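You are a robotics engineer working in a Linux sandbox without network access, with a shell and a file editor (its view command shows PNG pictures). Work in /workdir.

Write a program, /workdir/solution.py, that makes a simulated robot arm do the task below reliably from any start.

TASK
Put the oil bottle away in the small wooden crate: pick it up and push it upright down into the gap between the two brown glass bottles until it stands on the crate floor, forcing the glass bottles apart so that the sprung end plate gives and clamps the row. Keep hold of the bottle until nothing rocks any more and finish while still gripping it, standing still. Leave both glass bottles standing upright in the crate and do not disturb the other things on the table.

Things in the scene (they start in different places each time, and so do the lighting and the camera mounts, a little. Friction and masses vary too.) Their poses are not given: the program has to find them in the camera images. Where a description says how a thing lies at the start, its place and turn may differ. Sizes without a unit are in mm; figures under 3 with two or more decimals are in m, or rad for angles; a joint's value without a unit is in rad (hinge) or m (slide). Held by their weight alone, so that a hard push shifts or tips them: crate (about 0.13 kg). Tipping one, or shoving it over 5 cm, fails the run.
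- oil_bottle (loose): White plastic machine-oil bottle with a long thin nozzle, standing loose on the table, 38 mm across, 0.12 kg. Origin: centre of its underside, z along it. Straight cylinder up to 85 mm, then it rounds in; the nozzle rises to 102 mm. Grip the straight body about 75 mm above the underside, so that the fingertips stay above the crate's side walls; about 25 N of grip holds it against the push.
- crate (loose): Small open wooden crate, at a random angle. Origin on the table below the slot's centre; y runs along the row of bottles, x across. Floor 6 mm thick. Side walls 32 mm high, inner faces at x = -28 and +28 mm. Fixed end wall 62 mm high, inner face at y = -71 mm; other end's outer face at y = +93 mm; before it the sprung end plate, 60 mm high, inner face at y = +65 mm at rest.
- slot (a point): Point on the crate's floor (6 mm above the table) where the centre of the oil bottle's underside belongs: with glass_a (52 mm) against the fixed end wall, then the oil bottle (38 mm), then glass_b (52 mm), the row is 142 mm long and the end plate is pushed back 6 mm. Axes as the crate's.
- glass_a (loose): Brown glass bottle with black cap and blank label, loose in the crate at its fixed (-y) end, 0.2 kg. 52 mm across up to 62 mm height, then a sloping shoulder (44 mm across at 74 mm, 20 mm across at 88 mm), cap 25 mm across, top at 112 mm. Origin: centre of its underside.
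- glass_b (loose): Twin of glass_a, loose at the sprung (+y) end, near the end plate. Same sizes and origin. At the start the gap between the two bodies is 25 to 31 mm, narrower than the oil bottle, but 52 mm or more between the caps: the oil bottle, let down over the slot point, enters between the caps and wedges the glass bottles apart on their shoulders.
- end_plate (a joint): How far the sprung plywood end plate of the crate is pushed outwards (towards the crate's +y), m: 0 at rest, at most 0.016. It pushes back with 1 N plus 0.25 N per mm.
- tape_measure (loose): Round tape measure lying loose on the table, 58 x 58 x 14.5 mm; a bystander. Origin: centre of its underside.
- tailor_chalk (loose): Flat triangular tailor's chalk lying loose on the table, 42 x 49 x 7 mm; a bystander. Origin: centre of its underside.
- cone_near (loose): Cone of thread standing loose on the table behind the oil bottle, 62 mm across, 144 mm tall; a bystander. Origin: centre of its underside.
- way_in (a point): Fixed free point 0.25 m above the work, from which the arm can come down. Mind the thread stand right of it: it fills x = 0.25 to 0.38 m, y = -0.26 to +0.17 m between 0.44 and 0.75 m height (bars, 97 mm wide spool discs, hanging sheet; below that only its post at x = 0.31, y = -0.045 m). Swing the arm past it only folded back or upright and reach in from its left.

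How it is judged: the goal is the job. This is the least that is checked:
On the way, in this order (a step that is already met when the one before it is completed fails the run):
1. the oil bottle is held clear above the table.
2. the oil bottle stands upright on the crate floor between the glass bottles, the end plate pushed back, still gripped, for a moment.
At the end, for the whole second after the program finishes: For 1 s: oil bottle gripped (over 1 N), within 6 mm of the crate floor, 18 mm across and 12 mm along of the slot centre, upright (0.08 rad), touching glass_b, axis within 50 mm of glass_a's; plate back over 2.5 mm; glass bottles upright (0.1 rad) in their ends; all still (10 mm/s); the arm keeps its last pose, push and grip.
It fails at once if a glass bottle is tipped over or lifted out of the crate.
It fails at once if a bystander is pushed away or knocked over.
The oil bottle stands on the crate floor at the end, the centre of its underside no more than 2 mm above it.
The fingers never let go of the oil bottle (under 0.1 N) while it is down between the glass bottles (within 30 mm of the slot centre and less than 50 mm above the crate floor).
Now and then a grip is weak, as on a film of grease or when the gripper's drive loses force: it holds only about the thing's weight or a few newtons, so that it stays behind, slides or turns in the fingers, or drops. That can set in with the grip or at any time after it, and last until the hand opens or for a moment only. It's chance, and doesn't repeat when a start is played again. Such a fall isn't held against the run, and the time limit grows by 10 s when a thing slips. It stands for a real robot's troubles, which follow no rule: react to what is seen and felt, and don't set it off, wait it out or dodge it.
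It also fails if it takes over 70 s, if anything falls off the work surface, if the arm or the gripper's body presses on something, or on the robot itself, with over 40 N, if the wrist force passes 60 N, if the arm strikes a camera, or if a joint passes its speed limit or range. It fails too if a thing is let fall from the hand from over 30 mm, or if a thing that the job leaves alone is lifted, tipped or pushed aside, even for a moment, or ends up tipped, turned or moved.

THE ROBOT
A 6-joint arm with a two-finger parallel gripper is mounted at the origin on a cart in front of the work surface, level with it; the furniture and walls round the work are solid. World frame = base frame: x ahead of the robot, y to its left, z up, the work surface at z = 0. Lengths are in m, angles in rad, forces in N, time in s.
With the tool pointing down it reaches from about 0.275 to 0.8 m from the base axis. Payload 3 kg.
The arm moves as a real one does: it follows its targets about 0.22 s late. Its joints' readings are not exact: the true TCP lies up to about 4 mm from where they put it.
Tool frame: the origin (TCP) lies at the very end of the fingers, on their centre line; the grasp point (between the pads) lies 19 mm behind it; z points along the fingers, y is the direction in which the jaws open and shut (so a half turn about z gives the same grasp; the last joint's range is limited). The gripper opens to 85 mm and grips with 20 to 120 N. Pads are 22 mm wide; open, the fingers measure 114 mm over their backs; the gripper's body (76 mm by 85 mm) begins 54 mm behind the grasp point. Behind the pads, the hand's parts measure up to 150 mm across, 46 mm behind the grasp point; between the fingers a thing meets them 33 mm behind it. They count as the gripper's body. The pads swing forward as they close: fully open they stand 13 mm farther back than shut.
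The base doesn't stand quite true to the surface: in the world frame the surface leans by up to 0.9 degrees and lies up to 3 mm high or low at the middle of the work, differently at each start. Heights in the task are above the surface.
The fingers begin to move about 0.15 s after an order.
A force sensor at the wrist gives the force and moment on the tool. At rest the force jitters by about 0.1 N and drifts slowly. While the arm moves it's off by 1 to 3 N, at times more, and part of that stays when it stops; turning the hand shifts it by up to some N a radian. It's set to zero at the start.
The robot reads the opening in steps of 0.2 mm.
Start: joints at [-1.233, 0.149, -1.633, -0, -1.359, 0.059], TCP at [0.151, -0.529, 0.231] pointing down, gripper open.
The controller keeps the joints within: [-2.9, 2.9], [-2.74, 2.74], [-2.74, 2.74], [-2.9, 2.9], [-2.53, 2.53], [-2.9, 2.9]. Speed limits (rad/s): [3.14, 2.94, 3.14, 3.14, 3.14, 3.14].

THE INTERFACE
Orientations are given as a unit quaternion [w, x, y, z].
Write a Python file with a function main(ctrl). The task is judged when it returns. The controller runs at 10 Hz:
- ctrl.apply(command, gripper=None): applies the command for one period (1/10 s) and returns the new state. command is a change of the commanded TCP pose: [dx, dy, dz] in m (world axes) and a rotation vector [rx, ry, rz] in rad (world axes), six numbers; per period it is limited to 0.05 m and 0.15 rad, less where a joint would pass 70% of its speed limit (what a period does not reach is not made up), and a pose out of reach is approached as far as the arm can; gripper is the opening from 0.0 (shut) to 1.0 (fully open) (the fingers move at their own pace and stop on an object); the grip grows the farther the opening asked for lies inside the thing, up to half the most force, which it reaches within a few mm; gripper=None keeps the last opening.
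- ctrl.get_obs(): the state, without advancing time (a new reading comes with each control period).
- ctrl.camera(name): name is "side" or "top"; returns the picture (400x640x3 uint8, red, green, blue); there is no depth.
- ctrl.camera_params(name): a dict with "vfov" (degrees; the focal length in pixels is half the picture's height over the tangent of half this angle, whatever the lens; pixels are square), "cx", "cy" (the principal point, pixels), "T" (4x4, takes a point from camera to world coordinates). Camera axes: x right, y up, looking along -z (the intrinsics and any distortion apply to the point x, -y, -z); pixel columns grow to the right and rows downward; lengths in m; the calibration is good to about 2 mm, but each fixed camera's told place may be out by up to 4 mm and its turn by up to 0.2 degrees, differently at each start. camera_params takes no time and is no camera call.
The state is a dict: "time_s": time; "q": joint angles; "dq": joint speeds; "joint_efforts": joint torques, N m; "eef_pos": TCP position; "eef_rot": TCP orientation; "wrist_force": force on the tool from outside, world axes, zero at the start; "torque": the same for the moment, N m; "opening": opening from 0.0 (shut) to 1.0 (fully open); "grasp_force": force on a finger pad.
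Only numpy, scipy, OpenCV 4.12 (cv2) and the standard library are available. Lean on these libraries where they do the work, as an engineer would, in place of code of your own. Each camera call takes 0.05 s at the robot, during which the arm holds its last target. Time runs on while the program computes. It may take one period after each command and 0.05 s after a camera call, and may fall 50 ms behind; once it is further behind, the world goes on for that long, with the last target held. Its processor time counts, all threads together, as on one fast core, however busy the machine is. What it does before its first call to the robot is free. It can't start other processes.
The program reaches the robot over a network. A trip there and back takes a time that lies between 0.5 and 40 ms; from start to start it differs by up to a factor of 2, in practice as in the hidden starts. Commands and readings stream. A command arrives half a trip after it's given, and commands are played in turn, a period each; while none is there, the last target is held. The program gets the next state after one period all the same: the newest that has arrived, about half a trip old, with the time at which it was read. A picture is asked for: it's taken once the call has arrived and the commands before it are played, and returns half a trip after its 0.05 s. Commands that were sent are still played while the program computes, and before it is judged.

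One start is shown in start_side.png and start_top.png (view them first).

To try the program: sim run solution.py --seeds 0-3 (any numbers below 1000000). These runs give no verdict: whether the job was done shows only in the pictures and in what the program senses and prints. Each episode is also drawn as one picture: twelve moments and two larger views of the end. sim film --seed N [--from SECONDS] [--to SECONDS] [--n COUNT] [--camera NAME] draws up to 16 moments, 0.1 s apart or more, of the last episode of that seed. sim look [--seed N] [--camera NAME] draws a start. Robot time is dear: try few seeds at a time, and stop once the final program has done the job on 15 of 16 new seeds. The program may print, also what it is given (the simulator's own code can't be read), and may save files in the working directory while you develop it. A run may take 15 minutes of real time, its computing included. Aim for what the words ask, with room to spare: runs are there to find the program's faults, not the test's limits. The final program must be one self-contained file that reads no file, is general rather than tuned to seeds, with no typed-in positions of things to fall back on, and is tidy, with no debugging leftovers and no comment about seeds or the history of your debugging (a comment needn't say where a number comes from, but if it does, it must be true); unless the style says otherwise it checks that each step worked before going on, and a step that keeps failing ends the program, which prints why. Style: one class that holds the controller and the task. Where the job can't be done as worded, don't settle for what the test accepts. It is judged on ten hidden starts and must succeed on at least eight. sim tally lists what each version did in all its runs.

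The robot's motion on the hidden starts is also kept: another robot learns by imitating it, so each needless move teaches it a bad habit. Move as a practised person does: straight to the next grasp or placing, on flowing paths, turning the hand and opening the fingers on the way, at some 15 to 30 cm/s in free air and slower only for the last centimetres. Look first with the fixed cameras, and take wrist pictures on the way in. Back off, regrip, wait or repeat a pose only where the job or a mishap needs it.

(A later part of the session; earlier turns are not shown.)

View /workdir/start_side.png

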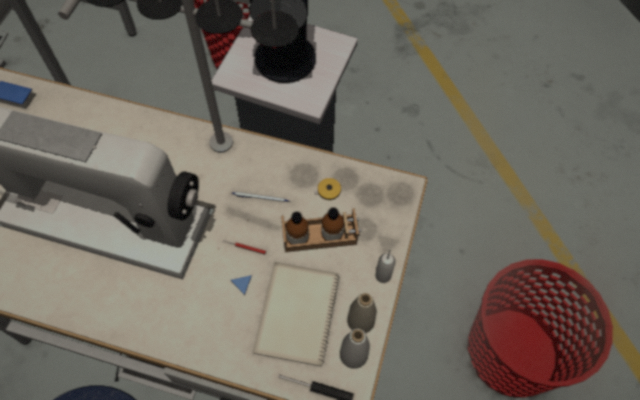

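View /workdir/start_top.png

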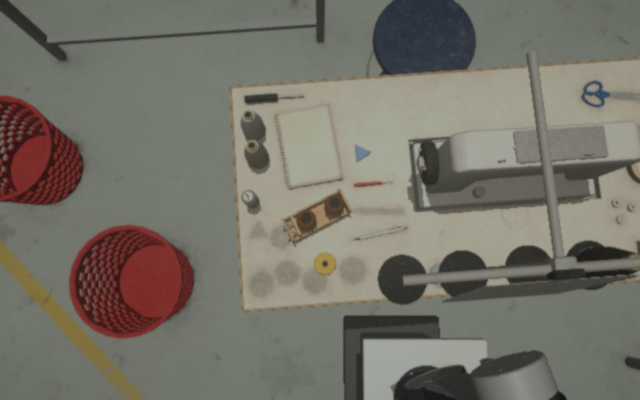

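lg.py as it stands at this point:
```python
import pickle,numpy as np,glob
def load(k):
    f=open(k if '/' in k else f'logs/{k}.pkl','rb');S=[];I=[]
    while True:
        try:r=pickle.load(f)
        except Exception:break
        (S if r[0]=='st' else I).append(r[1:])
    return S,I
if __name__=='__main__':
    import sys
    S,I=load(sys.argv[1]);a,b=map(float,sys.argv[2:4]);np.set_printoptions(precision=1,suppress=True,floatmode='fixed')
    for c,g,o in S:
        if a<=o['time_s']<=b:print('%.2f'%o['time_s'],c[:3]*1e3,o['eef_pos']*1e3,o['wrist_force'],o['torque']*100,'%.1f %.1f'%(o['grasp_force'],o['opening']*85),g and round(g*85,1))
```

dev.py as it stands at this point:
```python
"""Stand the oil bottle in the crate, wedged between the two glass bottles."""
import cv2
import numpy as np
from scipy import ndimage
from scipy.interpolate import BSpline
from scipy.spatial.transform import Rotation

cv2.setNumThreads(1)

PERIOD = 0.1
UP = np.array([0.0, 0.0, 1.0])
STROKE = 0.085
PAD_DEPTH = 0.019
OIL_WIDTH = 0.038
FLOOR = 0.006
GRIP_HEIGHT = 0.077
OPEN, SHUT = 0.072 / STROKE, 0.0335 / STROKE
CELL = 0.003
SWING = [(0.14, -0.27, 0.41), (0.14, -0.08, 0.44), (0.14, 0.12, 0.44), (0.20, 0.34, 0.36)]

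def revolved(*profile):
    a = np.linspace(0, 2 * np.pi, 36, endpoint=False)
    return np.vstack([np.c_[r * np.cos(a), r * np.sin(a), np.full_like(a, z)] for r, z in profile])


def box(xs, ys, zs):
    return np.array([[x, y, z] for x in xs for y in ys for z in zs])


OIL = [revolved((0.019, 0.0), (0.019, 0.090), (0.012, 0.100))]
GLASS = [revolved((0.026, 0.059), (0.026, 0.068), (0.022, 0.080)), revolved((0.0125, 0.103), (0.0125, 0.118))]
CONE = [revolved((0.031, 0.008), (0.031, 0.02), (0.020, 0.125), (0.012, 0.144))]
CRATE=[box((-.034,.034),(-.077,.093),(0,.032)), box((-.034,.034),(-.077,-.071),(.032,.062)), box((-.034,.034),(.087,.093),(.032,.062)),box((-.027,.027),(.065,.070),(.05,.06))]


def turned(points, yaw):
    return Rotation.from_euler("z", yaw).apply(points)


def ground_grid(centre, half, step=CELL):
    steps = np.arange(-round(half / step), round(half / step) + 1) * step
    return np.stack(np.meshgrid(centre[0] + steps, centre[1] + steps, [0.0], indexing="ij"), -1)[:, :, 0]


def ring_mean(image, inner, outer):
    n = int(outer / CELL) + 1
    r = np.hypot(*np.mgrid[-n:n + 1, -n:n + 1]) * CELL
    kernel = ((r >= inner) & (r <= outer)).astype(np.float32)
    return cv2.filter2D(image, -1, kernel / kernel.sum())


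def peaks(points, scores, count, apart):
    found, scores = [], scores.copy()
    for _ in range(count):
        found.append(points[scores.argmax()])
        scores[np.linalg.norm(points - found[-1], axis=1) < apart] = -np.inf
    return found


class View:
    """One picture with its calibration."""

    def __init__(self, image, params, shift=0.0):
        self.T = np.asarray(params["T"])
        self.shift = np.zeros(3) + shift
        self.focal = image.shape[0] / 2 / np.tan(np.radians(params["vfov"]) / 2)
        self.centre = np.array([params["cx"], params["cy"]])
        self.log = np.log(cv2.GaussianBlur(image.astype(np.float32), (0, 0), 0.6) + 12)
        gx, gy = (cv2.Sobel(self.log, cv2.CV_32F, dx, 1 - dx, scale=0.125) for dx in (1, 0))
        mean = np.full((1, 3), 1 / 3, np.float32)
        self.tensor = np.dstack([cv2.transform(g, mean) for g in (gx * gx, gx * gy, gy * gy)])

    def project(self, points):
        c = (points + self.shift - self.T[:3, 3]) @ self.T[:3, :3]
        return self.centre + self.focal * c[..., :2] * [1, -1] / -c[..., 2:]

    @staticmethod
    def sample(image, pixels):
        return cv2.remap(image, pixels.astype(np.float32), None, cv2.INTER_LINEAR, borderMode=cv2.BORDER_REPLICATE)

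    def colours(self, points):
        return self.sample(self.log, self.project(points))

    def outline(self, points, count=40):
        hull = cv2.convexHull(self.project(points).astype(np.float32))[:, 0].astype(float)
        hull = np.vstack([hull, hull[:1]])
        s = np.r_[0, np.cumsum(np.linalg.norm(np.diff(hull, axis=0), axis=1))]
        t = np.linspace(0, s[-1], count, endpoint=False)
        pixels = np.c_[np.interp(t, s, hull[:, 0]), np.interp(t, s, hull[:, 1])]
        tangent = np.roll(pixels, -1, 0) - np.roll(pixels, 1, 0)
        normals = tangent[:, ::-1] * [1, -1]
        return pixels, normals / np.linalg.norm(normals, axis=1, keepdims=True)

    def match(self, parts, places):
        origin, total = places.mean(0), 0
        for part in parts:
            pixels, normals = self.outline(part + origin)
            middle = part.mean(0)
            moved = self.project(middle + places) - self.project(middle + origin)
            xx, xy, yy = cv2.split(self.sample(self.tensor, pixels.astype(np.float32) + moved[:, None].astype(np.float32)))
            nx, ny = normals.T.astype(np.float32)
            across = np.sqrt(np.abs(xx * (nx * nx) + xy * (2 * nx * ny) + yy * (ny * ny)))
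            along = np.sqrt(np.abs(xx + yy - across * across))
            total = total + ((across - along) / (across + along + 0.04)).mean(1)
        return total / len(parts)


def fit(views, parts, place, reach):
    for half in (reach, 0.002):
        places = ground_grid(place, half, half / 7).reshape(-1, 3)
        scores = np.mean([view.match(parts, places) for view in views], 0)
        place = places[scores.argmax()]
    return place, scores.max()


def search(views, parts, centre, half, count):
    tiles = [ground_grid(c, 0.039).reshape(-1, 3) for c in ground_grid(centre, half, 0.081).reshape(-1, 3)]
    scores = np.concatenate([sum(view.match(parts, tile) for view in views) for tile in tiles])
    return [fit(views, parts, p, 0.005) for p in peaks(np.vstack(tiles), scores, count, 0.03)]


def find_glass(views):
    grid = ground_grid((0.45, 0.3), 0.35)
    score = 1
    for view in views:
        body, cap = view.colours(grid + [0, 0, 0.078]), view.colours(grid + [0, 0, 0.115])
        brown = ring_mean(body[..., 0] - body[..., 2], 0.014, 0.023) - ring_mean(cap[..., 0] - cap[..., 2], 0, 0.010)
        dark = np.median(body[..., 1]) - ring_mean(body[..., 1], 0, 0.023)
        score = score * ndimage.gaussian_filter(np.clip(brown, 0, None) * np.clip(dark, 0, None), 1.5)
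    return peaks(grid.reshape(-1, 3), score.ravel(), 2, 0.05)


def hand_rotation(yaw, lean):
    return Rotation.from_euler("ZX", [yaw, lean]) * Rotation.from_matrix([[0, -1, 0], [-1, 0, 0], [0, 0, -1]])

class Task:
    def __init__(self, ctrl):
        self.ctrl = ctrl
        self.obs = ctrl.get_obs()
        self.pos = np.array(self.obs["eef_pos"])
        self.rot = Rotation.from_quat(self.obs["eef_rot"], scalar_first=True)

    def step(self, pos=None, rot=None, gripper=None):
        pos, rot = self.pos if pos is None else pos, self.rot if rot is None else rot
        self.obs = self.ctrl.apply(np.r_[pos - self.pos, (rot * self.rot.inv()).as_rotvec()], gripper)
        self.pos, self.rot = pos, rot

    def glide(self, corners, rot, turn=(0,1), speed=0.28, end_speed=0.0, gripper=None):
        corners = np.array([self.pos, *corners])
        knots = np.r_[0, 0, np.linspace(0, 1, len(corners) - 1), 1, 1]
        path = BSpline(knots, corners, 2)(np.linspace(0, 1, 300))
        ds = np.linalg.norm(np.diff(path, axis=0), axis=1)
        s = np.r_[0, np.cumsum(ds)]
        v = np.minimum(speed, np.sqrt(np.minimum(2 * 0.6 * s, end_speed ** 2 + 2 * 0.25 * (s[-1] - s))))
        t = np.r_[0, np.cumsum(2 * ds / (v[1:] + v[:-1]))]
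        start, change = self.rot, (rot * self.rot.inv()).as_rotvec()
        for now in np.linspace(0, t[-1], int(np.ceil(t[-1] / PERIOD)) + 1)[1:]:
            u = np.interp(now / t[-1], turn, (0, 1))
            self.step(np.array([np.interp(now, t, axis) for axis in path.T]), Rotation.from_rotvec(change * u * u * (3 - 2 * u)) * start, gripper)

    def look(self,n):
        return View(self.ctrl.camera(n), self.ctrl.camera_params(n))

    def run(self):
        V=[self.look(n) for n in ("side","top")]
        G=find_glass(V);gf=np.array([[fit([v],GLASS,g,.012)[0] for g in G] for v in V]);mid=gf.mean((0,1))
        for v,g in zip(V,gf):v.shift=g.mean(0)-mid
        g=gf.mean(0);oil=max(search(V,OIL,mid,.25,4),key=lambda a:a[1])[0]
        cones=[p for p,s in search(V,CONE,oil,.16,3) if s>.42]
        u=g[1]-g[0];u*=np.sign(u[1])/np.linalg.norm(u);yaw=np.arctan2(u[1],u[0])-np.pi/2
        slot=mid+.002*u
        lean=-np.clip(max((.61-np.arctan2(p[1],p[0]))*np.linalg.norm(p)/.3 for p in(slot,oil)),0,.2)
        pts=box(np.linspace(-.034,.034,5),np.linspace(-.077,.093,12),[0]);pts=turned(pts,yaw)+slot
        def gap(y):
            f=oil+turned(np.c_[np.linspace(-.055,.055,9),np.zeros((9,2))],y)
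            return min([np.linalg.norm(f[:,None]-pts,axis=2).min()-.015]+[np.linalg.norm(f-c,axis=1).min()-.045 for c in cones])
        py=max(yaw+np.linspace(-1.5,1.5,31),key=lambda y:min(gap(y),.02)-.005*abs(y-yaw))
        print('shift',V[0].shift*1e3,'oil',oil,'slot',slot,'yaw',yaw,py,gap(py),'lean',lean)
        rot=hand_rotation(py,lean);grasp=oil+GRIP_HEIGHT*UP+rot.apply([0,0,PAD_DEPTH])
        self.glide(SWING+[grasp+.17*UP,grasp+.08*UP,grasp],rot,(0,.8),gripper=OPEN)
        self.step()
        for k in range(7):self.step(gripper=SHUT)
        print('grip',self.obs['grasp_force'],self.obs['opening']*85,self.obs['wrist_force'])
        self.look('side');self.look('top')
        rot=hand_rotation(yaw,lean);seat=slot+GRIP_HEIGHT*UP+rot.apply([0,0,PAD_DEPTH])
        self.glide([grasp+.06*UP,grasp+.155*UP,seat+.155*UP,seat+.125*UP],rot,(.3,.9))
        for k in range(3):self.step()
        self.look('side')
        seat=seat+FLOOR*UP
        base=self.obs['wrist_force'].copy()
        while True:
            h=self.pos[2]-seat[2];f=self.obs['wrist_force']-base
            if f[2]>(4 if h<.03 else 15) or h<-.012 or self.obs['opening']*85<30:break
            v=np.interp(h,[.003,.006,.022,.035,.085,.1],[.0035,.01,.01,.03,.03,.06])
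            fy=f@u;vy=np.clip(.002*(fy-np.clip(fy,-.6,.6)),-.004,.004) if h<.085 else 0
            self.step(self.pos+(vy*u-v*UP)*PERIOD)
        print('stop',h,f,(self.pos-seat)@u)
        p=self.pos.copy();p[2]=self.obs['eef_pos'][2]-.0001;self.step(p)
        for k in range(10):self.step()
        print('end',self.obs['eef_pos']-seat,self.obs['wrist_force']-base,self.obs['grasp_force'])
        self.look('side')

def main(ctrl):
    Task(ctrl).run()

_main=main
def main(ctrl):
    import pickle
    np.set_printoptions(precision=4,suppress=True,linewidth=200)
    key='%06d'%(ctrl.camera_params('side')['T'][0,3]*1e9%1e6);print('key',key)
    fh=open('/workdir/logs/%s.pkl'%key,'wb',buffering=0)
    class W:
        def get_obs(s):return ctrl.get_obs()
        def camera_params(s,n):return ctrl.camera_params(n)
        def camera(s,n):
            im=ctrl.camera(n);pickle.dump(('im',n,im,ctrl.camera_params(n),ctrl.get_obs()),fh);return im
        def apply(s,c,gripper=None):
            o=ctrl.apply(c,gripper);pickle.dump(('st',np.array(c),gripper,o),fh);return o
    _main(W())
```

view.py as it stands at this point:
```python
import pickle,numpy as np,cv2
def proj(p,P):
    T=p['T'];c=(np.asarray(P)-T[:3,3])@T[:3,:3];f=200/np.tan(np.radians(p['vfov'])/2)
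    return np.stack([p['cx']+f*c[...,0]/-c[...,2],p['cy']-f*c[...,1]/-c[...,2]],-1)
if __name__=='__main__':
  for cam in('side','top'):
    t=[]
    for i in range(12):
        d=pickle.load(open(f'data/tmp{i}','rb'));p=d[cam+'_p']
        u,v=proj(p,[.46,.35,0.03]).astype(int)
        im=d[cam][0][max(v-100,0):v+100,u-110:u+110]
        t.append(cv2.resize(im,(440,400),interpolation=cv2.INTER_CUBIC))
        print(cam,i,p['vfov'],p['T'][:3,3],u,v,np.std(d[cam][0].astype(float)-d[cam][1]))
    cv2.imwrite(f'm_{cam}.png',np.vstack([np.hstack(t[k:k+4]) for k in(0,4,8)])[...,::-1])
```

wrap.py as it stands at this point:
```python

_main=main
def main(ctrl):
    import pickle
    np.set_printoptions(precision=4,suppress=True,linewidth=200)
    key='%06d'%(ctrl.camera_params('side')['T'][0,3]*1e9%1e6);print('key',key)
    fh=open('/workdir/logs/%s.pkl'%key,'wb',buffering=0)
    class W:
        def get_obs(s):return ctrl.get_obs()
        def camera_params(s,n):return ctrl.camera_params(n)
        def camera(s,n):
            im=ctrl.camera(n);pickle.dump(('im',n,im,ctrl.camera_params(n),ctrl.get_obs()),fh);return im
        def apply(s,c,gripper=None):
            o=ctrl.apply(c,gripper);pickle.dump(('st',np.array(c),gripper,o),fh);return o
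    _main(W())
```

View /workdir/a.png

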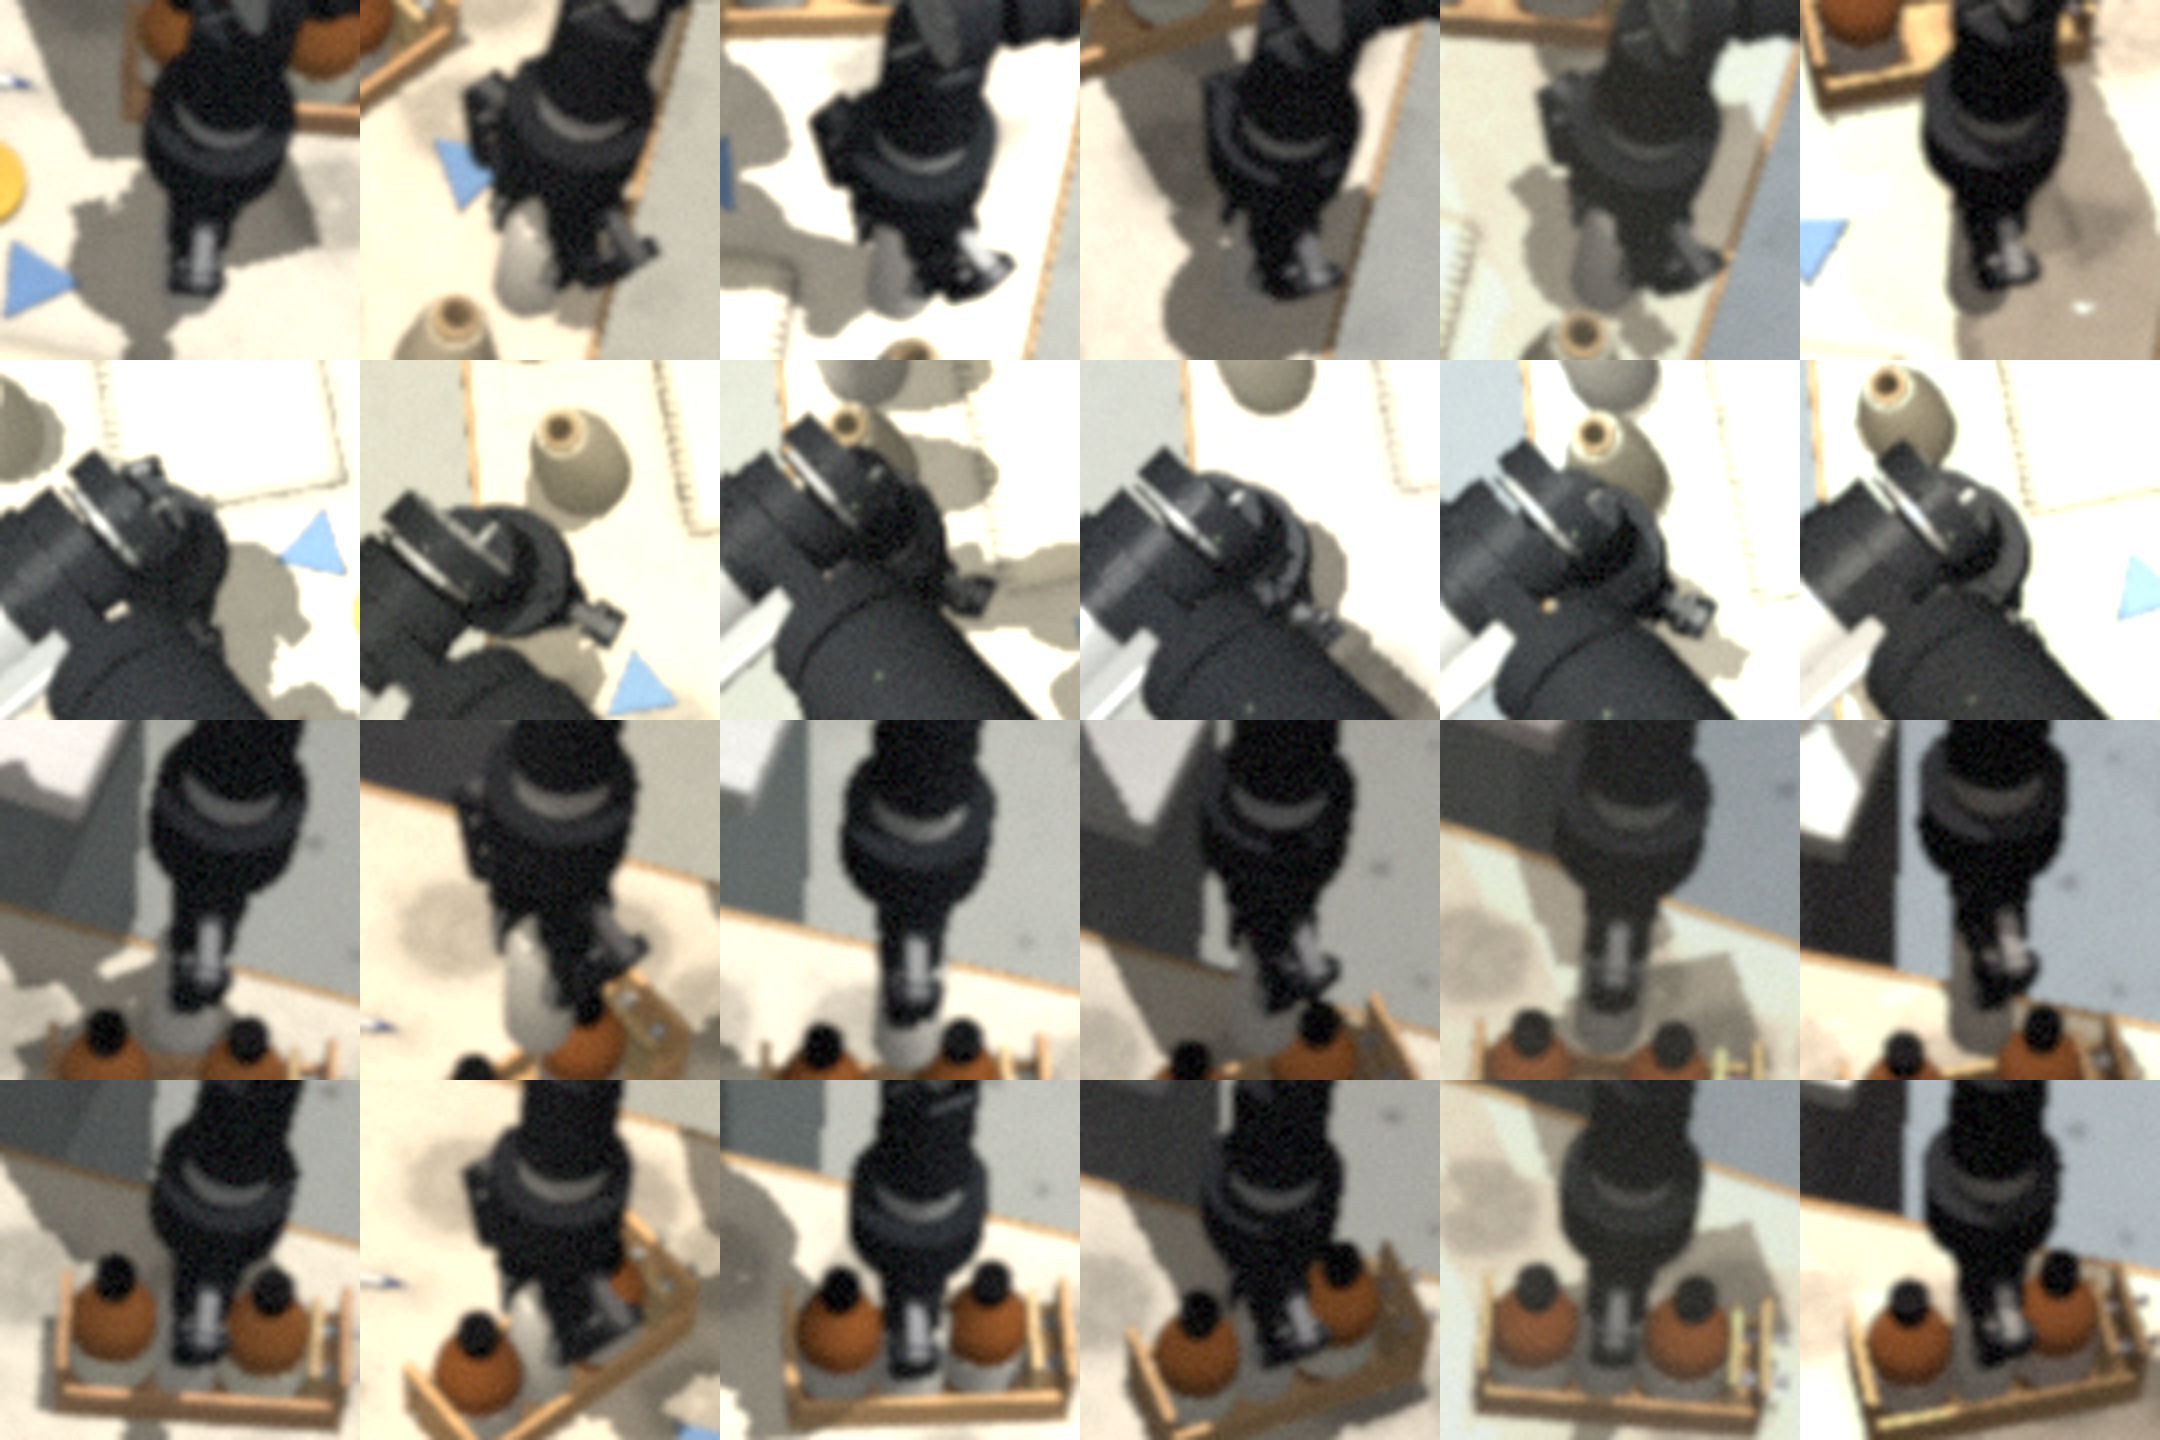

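```bash
cd /workdir; cat > cres.py <<'E'
exec(open('head.py').read()+open('vis.py').read())
import glob,sys
from lg import load
np.set_printoptions(precision=1,suppress=True,linewidth=200)
def ridge(v,o,r,h,span=.9,half=.012):
    rot=Rotation.from_quat(o['eef_rot'],scalar_first=True);ax=-rot.apply([0,0,1]);c=o['eef_pos']+h*ax
    e1=v.T[:3,3]-c;e1-=ax*(e1@ax);e1/=np.linalg.norm(e1);e2=np.cross(ax,e1)
    a=np.linspace(-span,span,25)[:,None];d=np.cos(a)*e1+np.sin(a)*e2
    pl=ground_grid((0,0),half,.0004).reshape(-1,1,3)
    g=lambda rr:v.colours(c+rr*d+pl).mean(-1)
    s=(g(r)-.5*(g(r-.006)+g(r+.006))).mean(1)
    return pl[s.argmax(),0,:2]*1e3,s.max()
D=[]
for f in sorted(glob.glob('logs/*.pkl')):
    S,I=load(f);V=[View(i[1],i[2]) for i in I[:2]]
    G=find_glass(V);gf=np.array([[fit([v],GLASS,g,.012)[0] for g in G] for v in V]);sh=(gf[0]-gf[1]).mean(0)[:2]*500
    D.append((f,sh,[(View(i[1],i[2]),i[3]) for i in I[2:] if i[0]=='side']))
for r in(.026,.028,.030,.032,.034):
    print(r,np.mean([ridge(v,o,r,.185,half=.02)[1] for _,_,l in D for v,o in l]).round(3))
for f,sh,l in D:
    print(f,sh,[(lambda a:(a[0],round(float(a[1]),2)))(ridge(v,o,.030,.185,half=.02)) for v,o in l])
E
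python3 cres.py | sed 's/array//g'
```

```text
0.026 0.399
0.028 0.384
0.03 0.357
0.032 0.325
0.034 0.295
logs/209182.pkl [-2.5  1.6] [(([-6. ,  0.4]), 0.42), (([-8.,  0.]), 0.39), (([-7.2,  1.6]), 0.37)]
logs/292220.pkl [ 2.  -1.5] [(([-3.6, -4.8]), 0.18), (([-4.8, -7.2]), 0.18), (([-4.4, -6.4]), 0.17)]
logs/395142.pkl [2.8 1.8] [(([2. , 0.4]), 0.45), (([1.2, 0.4]), 0.4), (([2. , 0.4]), 0.41)]
logs/679333.pkl [2.5 2.3] [(([-2.8, -2.4]), 0.45), (([-5.6, -3.2]), 0.41), (([-5.2, -3.2]), 0.41)]
logs/815946.pkl [ 1.  -0.1] [(([-6., -4.]), 0.37), (([-8.8, -5.6]), 0.34), (([-7.6, -4.4]), 0.33)]
logs/973155.pkl [ 2.1 -2.5] [(([-3.6, -3.6]), 0.4), (([-5.6, -5.2]), 0.36), (([-4.8, -4.8]), 0.38)]
```

```bash
cd /workdir; cat > solution.py <<'E'
"""Stand the oil bottle in the crate, wedged between the two glass bottles.

The two fixed cameras locate the things by matching their outlines to image edges. The hand
takes the bottle from above, carries it over the gap and pushes it down by feel.
Lengths are in m, angles in rad, forces in N.
"""
import cv2
import numpy as np
from scipy import ndimage
from scipy.interpolate import BSpline
from scipy.spatial.transform import Rotation

cv2.setNumThreads(1)

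PERIOD = 0.1
UP = np.array([0.0, 0.0, 1.0])
ATTEMPTS = 4

# Hand.
STROKE = 0.085
OPEN, SHUT = 0.072 / STROKE, 0.032 / STROKE
PAD_DEPTH = 0.019                    # grasp point behind the TCP
BAND_RADIUS, BAND_HEIGHT = 0.027, 0.190  # light band on the wrist, seen from the side camera
FIRM_GRIP = 45.0
ON_BODY = (0.034, 0.041)             # openings at which the pads lie on the bottle's straight body

# Job.
FLOOR = 0.006
GRIP_HEIGHT = 0.077
CARRY_HEIGHT = 0.145                 # of the bottle's underside, clear of the caps
SEAT_FORCE, JAM_FORCE = 7.0, 15.0
SLIDE_DOWN, SLIDE_UP = 0.030, 0.020  # how far the bottle can slide in the fingers and still be held

# Free space.
WORK_CENTRE, WORK_HALF = (0.45, 0.30), 0.35
SWING = [(0.14, -0.27, 0.41), (0.14, -0.08, 0.44), (0.14, 0.12, 0.44), (0.20, 0.34, 0.36)]
LOOKOUT = np.array([0.16, 0.38, 0.30])   # the arm hides nothing from either camera here
STAND_BEARING = 0.61                 # the wrist stays left of this, to keep the forearm off the thread stand

CELL = 0.003


def revolved(*profile):
    """Points on a body of revolution given as (radius, height) pairs."""
    a = np.linspace(0, 2 * np.pi, 36, endpoint=False)
    return np.vstack([np.c_[r * np.cos(a), r * np.sin(a), np.full_like(a, z)] for r, z in profile])


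def box(xs, ys, zs):
    return np.array([[x, y, z] for x in xs for y in ys for z in zs])


# Each thing is a list of convex parts whose outlines show in the pictures.
OIL = [revolved((0.019, 0.0), (0.019, 0.090), (0.012, 0.100))]
GLASS = [revolved((0.026, 0.059), (0.026, 0.068), (0.022, 0.080)),
         revolved((0.0125, 0.103), (0.0125, 0.118))]
CONE = [revolved((0.031, 0.008), (0.031, 0.020), (0.020, 0.125), (0.012, 0.144))]
CRATE = [box((-0.034, 0.034), (-0.077, 0.093), (0.0, 0.032)),
         box((-0.034, 0.034), (-0.077, -0.071), (0.032, 0.062)),
         box((-0.034, 0.034), (0.087, 0.093), (0.032, 0.062)),
         box((-0.027, 0.027), (0.065, 0.070), (0.050, 0.060))]


class Mishap(Exception):
    """A step did not work, but the job can be tried again."""


class Failure(Exception):
    """The job cannot go on."""


def turned(points, yaw):
    return Rotation.from_euler("z", yaw).apply(points)


def bearing(vector):
    return np.arctan2(vector[1], vector[0])


def hand_rotation(yaw, lean):
    """Hand pointing down, jaws along the bearing yaw, wrist leaning to the left of that bearing."""
    return Rotation.from_euler("ZX", [yaw, -lean]) * Rotation.from_matrix([[0, -1, 0], [-1, 0, 0], [0, 0, -1]])


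def ground_grid(centre, half, step=CELL):
    steps = np.arange(-round(half / step), round(half / step) + 1) * step
    return np.stack(np.meshgrid(centre[0] + steps, centre[1] + steps, [0.0], indexing="ij"), -1)[:, :, 0]


def ring_mean(image, inner, outer):
    """Mean over a ring round each cell of an image sampled on a ground grid."""
    n = int(outer / CELL) + 1
    r = np.hypot(*np.mgrid[-n:n + 1, -n:n + 1]) * CELL
    kernel = ((r >= inner) & (r <= outer)).astype(np.float32)
    return cv2.filter2D(image, -1, kernel / kernel.sum())


def peaks(points, scores, count, apart):
    found, scores = [], scores.copy()
    for _ in range(count):
        found.append(points[scores.argmax()])
        scores[np.linalg.norm(points - found[-1], axis=1) < apart] = -np.inf
    return found


class View:
    """One picture and its calibration; shift is added to world points before they are projected."""

    def __init__(self, image, params, shift):
        self.T = np.asarray(params["T"])
        self.shift = shift
        self.focal = image.shape[0] / 2 / np.tan(np.radians(params["vfov"]) / 2)
        self.centre = np.array([params["cx"], params["cy"]])
        self.log = np.log(cv2.GaussianBlur(image.astype(np.float32), (0, 0), 0.6) + 12)
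        gx, gy = (cv2.Sobel(self.log, cv2.CV_32F, dx, 1 - dx, scale=0.125) for dx in (1, 0))
        mean = np.full((1, 3), 1 / 3, np.float32)
        self.tensor = np.dstack([cv2.transform(g, mean) for g in (gx * gx, gx * gy, gy * gy)])

    def project(self, points):
        c = (points + self.shift - self.T[:3, 3]) @ self.T[:3, :3]
        return (self.centre + self.focal * c[..., :2] * [1, -1] / -c[..., 2:]).astype(np.float32)

    @staticmethod
    def sample(image, pixels):
        return cv2.remap(image, pixels, None, cv2.INTER_LINEAR, borderMode=cv2.BORDER_REPLICATE)

    def colours(self, points):
        """Log red, green and blue at a two-dimensional array of world points."""
        return self.sample(self.log, self.project(points))

    def outline(self, points, count=40):
        """Evenly spaced pixels, with their normals, round a convex part."""
        hull = cv2.convexHull(self.project(points))[:, 0]
        hull = np.vstack([hull, hull[:1]])
        s = np.r_[0, np.cumsum(np.linalg.norm(np.diff(hull, axis=0), axis=1))]
        t = np.linspace(0, s[-1], count, endpoint=False)
        pixels = np.c_[np.interp(t, s, hull[:, 0]), np.interp(t, s, hull[:, 1])].astype(np.float32)
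        tx, ty = (np.roll(pixels, -1, 0) - np.roll(pixels, 1, 0)).T
        return pixels, np.array([ty, -tx]) / np.hypot(tx, ty)

    def match(self, parts, places):
        """How well image edges follow the thing's outlines (at most 1) at each of some nearby places."""
        origin, total = places.mean(0), 0
        for part in parts:
            pixels, (nx, ny) = self.outline(part + origin)
            moved = self.project(part.mean(0) + places) - self.project(part.mean(0) + origin)
            xx, xy, yy = cv2.split(self.sample(self.tensor, pixels + moved[:, None]))
            across = np.sqrt(np.abs(xx * (nx * nx) + xy * (2 * nx * ny) + yy * (ny * ny)))
            along = np.sqrt(np.abs(xx + yy - across * across))
            total = total + ((across - along) / (across + along + 0.04)).mean(1)
        return total / len(parts)


def fit(views, parts, place, reach):
    """The best place for a thing within reach of a guess, and its score."""
    for half in (reach, 0.002):
        places = ground_grid(place, half, half / 7).reshape(-1, 3)
        scores = np.mean([view.match(parts, places) for view in views], 0)
        place = places[scores.argmax()]
    return place, scores.max()


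def search(views, parts, centre, half, count):
    """The best few (place, score) for a thing in a wide square."""
    tiles = [ground_grid(c, 0.039).reshape(-1, 3) for c in ground_grid(centre, half, 0.081).reshape(-1, 3)]
    scores = np.concatenate([sum(view.match(parts, tile) for view in views) for tile in tiles])
    return [fit(views, parts, place, 0.005) for place in peaks(np.vstack(tiles), scores, count, 0.03)]


def find_glass(views):
    """Rough places of the two glass bottles: dark brown shoulders round a colourless cap."""
    grid = ground_grid(WORK_CENTRE, WORK_HALF)
    score = 1
    for view in views:
        body, cap = view.colours(grid + 0.078 * UP), view.colours(grid + 0.115 * UP)
        brown = ring_mean(body[..., 0] - body[..., 2], 0.014, 0.023) - ring_mean(cap[..., 0] - cap[..., 2], 0, 0.010)
        dark = np.median(body[..., 1]) - ring_mean(body[..., 1], 0, 0.023)
        score = score * ndimage.gaussian_filter(np.clip(brown, 0, None) * np.clip(dark, 0, None), 1.5)
    return peaks(grid.reshape(-1, 3), score.ravel(), 2, 0.05)


def is_white(view, point):
    """Whether the patch at a point is about as light as the table round it and no more coloured."""
    patch = view.colours(ground_grid(point, 0.009) + point[2] * UP).mean((0, 1))
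    table = np.median(view.colours(ground_grid(WORK_CENTRE, 0.15, 0.01)), (0, 1))
    red, green, blue = patch - table
    return green > -0.35 and -0.3 < red - blue < 0.08


def find_hand(view, tcp, rot):
    """Level offset of the hand in the picture from where the joints put it (zero if it isn't seen)."""
    axis = -rot.apply(UP)
    centre = tcp + BAND_HEIGHT * axis
    side = np.cross(axis, view.T[:3, 3] - centre)
    side /= np.linalg.norm(side)
    angles = np.linspace(-0.9, 0.9, 19)[:, None]
    arc = np.cos(angles) * np.cross(side, axis) + np.sin(angles) * side
    offsets = ground_grid((0, 0), 0.012, 0.0006).reshape(-1, 1, 3)
    inner, band, outer = (view.colours(centre + (BAND_RADIUS + d) * arc + offsets).mean((1, 2))
                          for d in (-0.006, 0, 0.006))
    contrast = band - (inner + outer) / 2
    return offsets[contrast.argmax(), 0] if contrast.max() > 0.08 else np.zeros(3)


class OilBottleTask:
    """Holds the controller, the commanded pose and what is known of the scene."""

    def __init__(self, ctrl):
        self.ctrl = ctrl
        self.obs = ctrl.get_obs()
        self.pos, self.rot = self.measured_pose()
        self.shifts = {"side": np.zeros(3), "top": np.zeros(3)}
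        self.slot = self.row = self.oil = self.cones = None
        self.place_yaw = self.lean = None
        self.held = None   # from the bottle's underside to the TCP, in the tool frame

    # ---- Sensing and motion

    def measured_pose(self):
        return np.array(self.obs["eef_pos"]), Rotation.from_quat(self.obs["eef_rot"], scalar_first=True)

    def holding(self):
        return ON_BODY[0] < self.obs["opening"] * STROKE < ON_BODY[1] and self.obs["grasp_force"] > 0.1

    def look(self, name):
        return View(self.ctrl.camera(name), self.ctrl.camera_params(name), self.shifts[name])

    def step(self, pos=None, rot=None, gripper=None):
        """Command a pose for one period."""
        pos = self.pos if pos is None else pos
        rot = self.rot if rot is None else rot
        self.obs = self.ctrl.apply(np.r_[pos - self.pos, (rot * self.rot.inv()).as_rotvec()], gripper)
        self.pos, self.rot = pos, rot

    def halt(self):
        """Take back the lead that the command has on the arm."""
        self.step(self.pos + np.clip(self.measured_pose()[0] - self.pos, -0.02, 0.02))

    def glide(self, corners, rot, turn=(0.0, 1.0), end_speed=0.0, gripper=None, carrying=False):
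        """Follow a polygon with rounded corners, turning the hand over the given share of the time."""
        corners = np.array([self.pos, *corners])
        knots = np.r_[0, 0, np.linspace(0, 1, len(corners) - 1), 1, 1]
        path = BSpline(knots, corners, 2)(np.linspace(0, 1, 300))
        ds = np.linalg.norm(np.diff(path, axis=0), axis=1)
        s = np.r_[0, np.cumsum(ds)]
        speed = np.min([np.minimum(0.28, 1.65 * np.hypot(path[:, 0], path[:, 1])),
                        np.sqrt(2 * 0.45 * s),
                        np.sqrt(end_speed ** 2 + 2 * 0.25 * (s[-1] - s))], 0)
        t = np.r_[0, np.cumsum(2 * ds / (speed[1:] + speed[:-1]))]
        start, change = self.rot, (rot * self.rot.inv()).as_rotvec()
        duration = max(t[-1], 1.3 * np.linalg.norm(change) / (turn[1] - turn[0]))
        for share in np.linspace(0, 1, int(np.ceil(duration / PERIOD)) + 1)[1:]:
            u = np.interp(share, turn, (0, 1))
            self.step(np.array([np.interp(share * t[-1], t, axis) for axis in path.T]),
                      Rotation.from_rotvec(change * u * u * (3 - 2 * u)) * start, gripper)
            if carrying and not self.holding():
                raise Mishap("the bottle slipped out of the fingers")
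            if np.linalg.norm(self.obs["wrist_force"]) > 25:
                self.halt()
                raise Failure("the hand ran into something")

    # ---- Seeing the scene

    def survey(self):
        """Locate the crate, the oil bottle and the cones, and choose how to hold the hand."""
        views = [self.look(name) for name in self.shifts]
        self.locate_crate(views)
        found = [(place, score) for place, score in search(views, OIL, self.slot, 0.25, 6)
                 if score > 0.3 and is_white(views[1], place + 0.097 * UP)]
        if not found:
            raise Failure("the oil bottle is not standing anywhere on the table")
        self.oil = max(found, key=lambda item: item[1])[0]
        self.cones = [place for place, score in search(views, CONE, self.oil, 0.16, 3)
                      if score > 0.4 and np.linalg.norm(place - self.oil) > 0.045]
        across = bearing(self.row) - np.pi / 2
        self.place_yaw = bearing(self.slot) + (across - bearing(self.slot) + 1.2) % np.pi - 1.2
        shortfall = max((STAND_BEARING - bearing(p)) * np.linalg.norm(p) for p in (self.slot, self.oil))
        self.lean = np.clip(shortfall / 0.32, 0, 0.15)

    def locate_crate(self, views):
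        """Find the slot and the row's direction, and make the two cameras agree on them."""
        rough = find_glass(views)
        fits = [[fit([view], GLASS, place, 0.012) for place in rough] for view in views]
        glass = np.array([[place for place, _ in pair] for pair in fits])
        row = glass[:, 1].mean(0) - glass[:, 0].mean(0)
        if min(score for pair in fits for _, score in pair) < 0.25 or not 0.070 < np.linalg.norm(row) < 0.095:
            raise Failure("the two glass bottles are not seen standing in the crate")
        middle, row = glass.mean((0, 1)), row / np.linalg.norm(row)
        for name, view, pair in zip(self.shifts, views, glass):
            self.shifts[name] = view.shift = view.shift + pair.mean(0) - middle

        def crate_score(direction):
            parts = [turned(part, bearing(direction) - np.pi / 2) for part in CRATE]
            return fit(views, parts, middle + 0.003 * direction, 0.003)[1]

        self.row = max((row, -row), key=crate_score)   # towards the sprung end
        self.slot = middle + 0.002 * self.row

    def choose_pick_yaw(self):
        """The jaw bearing nearest the placing one that keeps the fingers clear of the crate and cones."""
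        footprint = box(np.linspace(-0.034, 0.034, 5), np.linspace(-0.077, 0.093, 12), [0.0])
        crate = self.slot + turned(footprint, bearing(self.row) - np.pi / 2)

        def merit(yaw):
            hand = self.oil + turned(box(np.linspace(-0.055, 0.055, 9), [0.0], [0.0]), yaw)
            gaps = [np.linalg.norm(hand[:, None] - crate, axis=2).min() - 0.015]
            gaps += [np.linalg.norm(hand - cone, axis=1).min() - 0.045 for cone in self.cones]
            return min(0.02, *gaps) - 0.005 * abs(yaw - self.place_yaw)

        yaws = self.place_yaw + np.linspace(-3, 3, 61)
        return max(yaws[abs(yaws - bearing(self.oil) - 0.35) < 1.6], key=merit)

    # ---- The steps of the job

    def pick(self, via):
        """Come down round the oil bottle, grip it and note how it sits in the hand."""
        yaw = self.choose_pick_yaw()
        rot = hand_rotation(yaw, self.lean)
        grasp = self.oil + GRIP_HEIGHT * UP + rot.apply(PAD_DEPTH * UP)
        self.glide([*via, grasp + 0.17 * UP, grasp + 0.08 * UP, grasp], rot, turn=(0.0, 0.75), gripper=OPEN)
        self.step()
        self.grip()
        tcp, rot = self.measured_pose()
        offset = find_hand(self.look("side"), tcp, rot)
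        self.slot, self.oil = self.slot - offset, self.oil - offset
        jaws = rot.apply([0, 1, 0])
        self.oil += jaws * (jaws @ (tcp - self.oil))   # the pads have centred the bottle between them
        self.held = rot.inv().apply(tcp - self.oil)
        print('DBG offset', offset*1e3, 'shift', self.shifts['side']*1e3, 'held', self.held*1e3, 'slot', self.slot, 'oil', self.oil, 'yaws %.2f %.2f lean %.2f'%(yaw, self.place_yaw, self.lean))

    def grip(self):
        """Close on the bottle; open and close again if the grip comes out weak."""
        for _ in range(ATTEMPTS):
            for _ in range(5):
                self.step(gripper=SHUT)
            if self.holding() and self.obs["grasp_force"] > FIRM_GRIP:
                return
            if self.obs["opening"] * STROKE < ON_BODY[0]:
                raise Mishap("the fingers closed on nothing")
            print("The grip is weak; gripping again.")
            self.release()
        raise Failure("the bottle cannot be gripped firmly")

    def release(self):
        for _ in range(4):
            self.step(gripper=OPEN)

    def carry(self):
        """Lift the bottle over the caps and lower it between them; returns the TCP's seated place."""
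        rot = hand_rotation(self.place_yaw, self.lean)
        seat = self.slot + FLOOR * UP + rot.apply(self.held)
        over = seat + (CARRY_HEIGHT - FLOOR) * UP
        self.glide([self.pos + 0.06 * UP, self.pos + CARRY_HEIGHT * UP, over, over - 0.02 * UP, seat + 0.092 * UP],
                   rot, turn=(0.2, 0.8), end_speed=0.025, carrying=True)
        return seat

    def push_in(self, seat):
        """Wedge the bottle down to the floor, yielding along the row so that both glass bottles clamp it."""
        free = []
        while True:
            height = self.obs["eef_pos"][2] - seat[2]
            if height > 0.085 or not free:
                free.append(self.obs["wrist_force"])
            zero = np.median(free[-5:], 0)
            force = self.obs["wrist_force"] - zero
            if not self.holding():
                self.halt()
                raise Mishap("the bottle slipped out of the fingers")
            if force[2] > (SEAT_FORCE if height < SLIDE_DOWN else JAM_FORCE):
                self.halt()
                if height < SLIDE_DOWN:
                    print('DBG seat', height*1e3, force, (self.pos-seat)@self.row*1e3, self.obs['time_s'])
                    return zero
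                raise Failure("the bottle jams on its way in")
            if height < -SLIDE_UP:
                raise Failure("the crate floor is not where it should be")
            # The floor is stiff: slow down wherever a bottle that slid in the fingers could meet it.
            speed = np.interp(self.pos[2] - seat[2], [0.003, 0.005, 0.020, 0.032], [0.004, 0.012, 0.012, 0.027])
            along = force @ self.row
            give = np.clip(0.002 * (along - np.clip(along, -0.7, 0.7)), -0.004, 0.004) if height < 0.085 else 0.0
            self.step(self.pos + (give * self.row - speed * UP) * PERIOD)

    def hold_still(self, zero):
        """Keep a light push on the bottle until the forces have stopped changing."""
        recent = []
        for _ in range(80):
            if not self.holding():
                raise Failure("the grip on the seated bottle is lost")
            force = self.obs["wrist_force"] - zero
            if force[2] < SEAT_FORCE / 2:
                recent = []
                self.step(self.pos - 0.003 * PERIOD * UP)
            elif self.obs["eef_pos"][2] - self.pos[2] > 0.0003:
                self.halt()
            else:
                recent.append(force)
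                if len(recent) >= 6 and np.ptp(recent[-6:], axis=0).max() < 0.8:
                    print('DBG end', force, self.obs['grasp_force'], self.obs['time_s'])
                    return
                self.step()
        raise Failure("the bottles do not come to rest")

    def back_off(self):
        """Open the hand and move it out of the cameras' way."""
        self.halt()
        self.release()
        above = np.r_[self.pos[:2], max(self.pos[2] + 0.04, 0.24)]
        self.glide([above, LOOKOUT], self.rot)
        for _ in range(3):
            self.step()

    def run(self):
        via = SWING
        for _ in range(ATTEMPTS):
            self.survey()
            try:
                self.pick(via)
                self.hold_still(self.push_in(self.carry()))
                return
            except Mishap as mishap:
                print(f"Trying again: {mishap}.", 'DBG', self.obs['time_s'], self.obs['eef_pos'])
                self.back_off()
                via = []
        raise Failure(f"{ATTEMPTS} attempts went wrong")


def main(ctrl):
    try:
        OilBottleTask(ctrl).run()
        print("The oil bottle stands on the crate floor, clamped and still gripped.")
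    except Failure as failure:
        print(f"Stopped: {failure}.")
E
sed -i "s/^    _main(W())/    w=W();_main(w);w.camera('side');w.camera('top')/" wrap.py
cat > off.py <<'E'
import solution as s,pickle,numpy as np
np.set_printoptions(precision=2,suppress=True,linewidth=200)
class C:
    def __init__(c,d):c.d=d
    def get_obs(c):return c.d['obs']
    def camera(c,n):return c.d[n][0]
    def camera_params(c,n):return c.d[n+'_p']
for i in range(12):
    t=s.OilBottleTask(C(pickle.load(open(f'data/tmp{i}','rb'))));t.survey();V=[t.look(n) for n in t.shifts]
    tab=np.median(V[1].colours(s.ground_grid(s.WORK_CENTRE,.15,.01)),(0,1))
    print(i,t.oil,t.row,np.array([t.place_yaw,t.choose_pick_yaw(),t.lean]),len(t.cones),[(round(float(sc),2),V[1].colours(s.ground_grid(p,.009)+.097*s.UP).mean((0,1))-tab) for p,sc in s.search(V,s.OIL,t.slot,.25,3)])
E
python3 off.py | sed 's/array//g;s/, dtype=float32//g'; mkdir -p old; mv logs/* old/; cat solution.py wrap.py > dev.py; sim run dev.py --seeds 12-19 | grep -v drawn
```

```text
0 [0.49 0.32 0.  ] [-0.33  0.95 -0.  ] [0.33 0.33 0.07] 1 [(0.42, ([-0.05, -0.03,  0.  ])), (0.34, ([-1.07, -1.18, -1.23])), (0.34, ([-1.07, -1.18, -1.23]))]
1 [0.47 0.44 0.  ] [-0.68  0.73 -0.  ] [0.75 0.75 0.  ] 1 [(0.51, ([-0.07, -0.05, -0.02])), (0.4, ([-0.8 , -0.89, -0.9 ])), (0.39, ([-0.81, -0.9 , -0.93]))]
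2 [0.5  0.45 0.  ] [-0.87  0.5   0.  ] [1.05 1.05 0.05] 2 [(0.45, ([-0.07, -0.05, -0.02])), (0.39, ([-1.2 , -1.29, -1.34])), (0.38, ([-1.23, -1.33, -1.38]))]
3 [0.54 0.42 0.  ] [-0.37  0.93 -0.  ] [0.38 1.08 0.  ] 2 [(0.48, ([-0.1 , -0.07, -0.03])), (0.35, ([-1.21, -1.32, -1.37])), (0.33, ([-1.19, -1.28, -1.34]))]
4 [0.54 0.44 0.  ] [-0.35  0.94  0.  ] [0.35 1.05 0.  ] 3 [(0.56, ([-0.1 , -0.1 , -0.06])), (0.36, ([-1.01, -1.18, -1.27])), (0.34, ([-0.98, -1.17, -1.28]))]
5 [0.48 0.38 0.  ] [-0.51  0.86  0.  ] [0.54 0.54 0.  ] 1 [(0.56, ([-0.09, -0.1 , -0.04])), (0.37, ([-0.87, -1.03, -1.08])), (0.34, ([-0.84, -1.02, -1.08]))]
6 [0.44 0.44 0.  ] [-0.58  0.81 -0.  ] [ 0.62 -0.28  0.  ] 1 [(0.52, ([-0.1 , -0.11, -0.09])), (0.34, ([-0.76, -0.85, -0.89])), (0.33, ([-0.69, -0.79, -0.85]))]
7 [0.4  0.37 0.  ] [-0.82  0.58 -0.  ] [0.96 0.06 0.  ] 0 [(0.45, ([-0.08, -0.09, -0.03])), (0.37, ([-0.82, -1.04, -1.11])), (0.35, ([-0.85, -1.06, -1.11]))]
8 [0.49 0.36 0.  ] [-0.44  0.9   0.  ] [ 0.46 -0.54  0.15] 2 [(0.6, ([-0.09, -0.07, -0.01])), (0.4, ([-1.02, -1.13, -1.14])), (0.35, ([-1.  , -1.14, -1.2 ]))]
9 [0.42 0.42 0.  ] [-0.82  0.58 -0.  ] [0.96 1.36 0.  ] 1 [(0.46, ([-0.14, -0.12, -0.08])), (0.38, ([-0.97, -1.14, -1.23])), (0.35, ([-1.  , -1.15, -1.21]))]
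10 [0.45 0.36 0.  ] [-0.41  0.91 -0.  ] [ 0.43 -0.17  0.  ] 1 [(0.4, ([-0.06, -0.04, -0.01])), (0.31, ([-0.79, -0.87, -0.9 ])), (0.29, ([-0.78, -0.86, -0.9 ]))]
11 [0.44 0.3  0.  ] [-0.28  0.96  0.  ] [0.29 1.19 0.01] 1 [(0.39, ([-1.26, -1.4 , -1.48])), (0.4, ([-0.07, -0.05, -0.02])), (0.36, ([-1.2 , -1.35, -1.44]))]
seed 12: ran (16.97 s, 0.19 s of it while the program computed)
  peaks (forces smoothed over 0.04 s; joint_speed as a share of its limit): {'wrist_N': 18.88, 'joint_speed': 0.52}
  printed:
    key 297813
    DBG offset [ 0.  -0.6  0. ] shift [-0.1429 -1.4286  0.    ] held [  0.3476  -0.     -59.0846] slot [0.3728 0.3475 0.    ] oil [ 0.4644  0.3743 -0.    ] yaws 1.52 0.42 lean 0.00
    DBG seat -0.534484934088364 [-1.6414  0.9099 10.537 ] -2.4597865249840907 15.0083
    DBG end [-2.1362  0.8136 14.1189] 61.449567584786564 15.5083
    The oil bottle stands on the crate floor, clamped and still gripped.
seed 13: ran (16.07 s, 0.18 s of it while the program computed)
  peaks (forces smoothed over 0.04 s; joint_speed as a share of its limit): {'wrist_N': 17.75, 'joint_speed': 0.57}
  printed:
    key 426214
    DBG offset [ 0.  -2.4  0. ] shift [-3.4286 -0.3571  0.    ] held [  8.3614   0.     -58.7303] slot [0.3737 0.3005 0.    ] oil [0.4948 0.3187 0.    ] yaws -0.12 0.48 lean 0.07
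    DBG seat 0.9467520747352548 [-3.3465  1.8898  9.6531] -1.3952629104804202 14.1083
    DBG end [-4.5614  1.5269 13.415 ] 61.52584791183472 14.6083
    The oil bottle stands on the crate floor, clamped and still gripped.
seed 14: ran (16.67 s, 0.19 s of it while the program computed)
  peaks (forces smoothed over 0.04 s; joint_speed as a share of its limit): {'wrist_N': 20.67, 'joint_speed': 0.55}
  printed:
    key 839725
    DBG offset [ 0.6 -1.8  0. ] shift [ 3.     -3.2143  0.    ] held [  4.3891   0.     -59.1222] slot [0.3789 0.388  0.    ] oil [ 0.4908  0.3332 -0.    ] yaws 0.99 0.99 lean 0.03
    DBG seat -1.0354460379808361 [-0.7863  0.196   8.805 ] -1.000103485541882 14.7083
    DBG end [-2.2131 -1.3683 13.8705] 61.343771195970476 15.2083
    The oil bottle stands on the crate floor, clamped and still gripped.
seed 15: ran (17.02 s, 0.19 s of it while the program computed)
  peaks (forces smoothed over 0.04 s; joint_speed as a share of its limit): {'wrist_N': 14.4, 'joint_speed': 0.52}
  printed:
    key 962246
    DBG offset [-1.8  0.   0. ] shift [1.0714 0.7857 0.    ] held [ -0.2656  -0.     -59.0509] slot [0.3402 0.2817 0.    ] oil [ 0.4433  0.4199 -0.    ] yaws 0.34 0.34 lean 0.00
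    DBG seat -1.9852060081667204 [-1.4464 -0.0967 10.8445] 0.4924793825626131 15.0333
    DBG end [-2.1069 -0.3796 16.1277] 61.691327607259154 15.5333
    The oil bottle stands on the crate floor, clamped and still gripped.
seed 16: ran (16.1 s, 0.17 s of it while the program computed)
  peaks (forces smoothed over 0.04 s; joint_speed as a share of its limit): {'wrist_N': 19.44, 'joint_speed': 0.56}
  printed:
    key 611618
    DBG offset [ 0.6 -5.4  0. ] shift [2.5714 0.1429 0.    ] held [  5.0831  -0.     -59.1199] slot [0.3542 0.2925 0.    ] oil [0.4578 0.3345 0.    ] yaws -0.19 0.61 lean 0.00
    DBG seat 0.4783066952730869 [ 0.3729 -2.3924 10.1988] 0.38379549654800066 14.1083
    DBG end [ 0.0284 -3.1628 15.5912] 61.575964582152665 14.6083
    The oil bottle stands on the crate floor, clamped and still gripped.
seed 17: stopped at 6.12 s: the force at the wrist passed 60 N (6.12 s, 0.19 s of it while the program computed)
  peaks (forces smoothed over 0.04 s; joint_speed as a share of its limit): {'wrist_N': 65.91, 'joint_speed': 0.59}
  printed:
    key 753425
seed 18: ran (16.85 s, 0.18 s of it while the program computed)
  peaks (forces smoothed over 0.04 s; joint_speed as a share of its limit): {'wrist_N': 12.71, 'joint_speed': 0.52}
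  printed:
    key 682163
    DBG offset [0.6 1.2 0. ] shift [-0.5714 -0.7143  0.    ] held [ -0.4676   0.     -59.0541] slot [0.3441 0.2857 0.    ] oil [0.4465 0.4267 0.    ] yaws 0.39 0.39 lean 0.00
    DBG seat -1.7231450296667088 [-0.8337 -0.0402  9.5907] 1.09496048746564 14.8917
    DBG end [-1.2366 -0.3    13.9121] 61.48943512933329 15.3917
    The oil bottle stands on the crate floor, clamped and still gripped.
seed 19: ran (17.17 s, 0.18 s of it while the program computed)
  peaks (forces smoothed over 0.04 s; joint_speed as a share of its limit): {'wrist_N': 14.05, 'joint_speed': 0.52}
  printed:
    key 649500
    DBG offset [3.  0.6 0. ] shift [ 2.5714 -2.5714  0.    ] held [  3.0576  -0.     -59.0207] slot [0.3249 0.3132 0.    ] oil [0.4066 0.3578 0.    ] yaws 1.56 0.36 lean 0.00
    DBG seat -0.9483034543449759 [-1.4218 -1.5573  9.4626] -4.10617332572388 15.2
    DBG end [-2.5476 -2.3023 14.0471] 61.29337412305176 15.7
    The oil bottle stands on the crate floor, clamped and still gripped.
8 run
```

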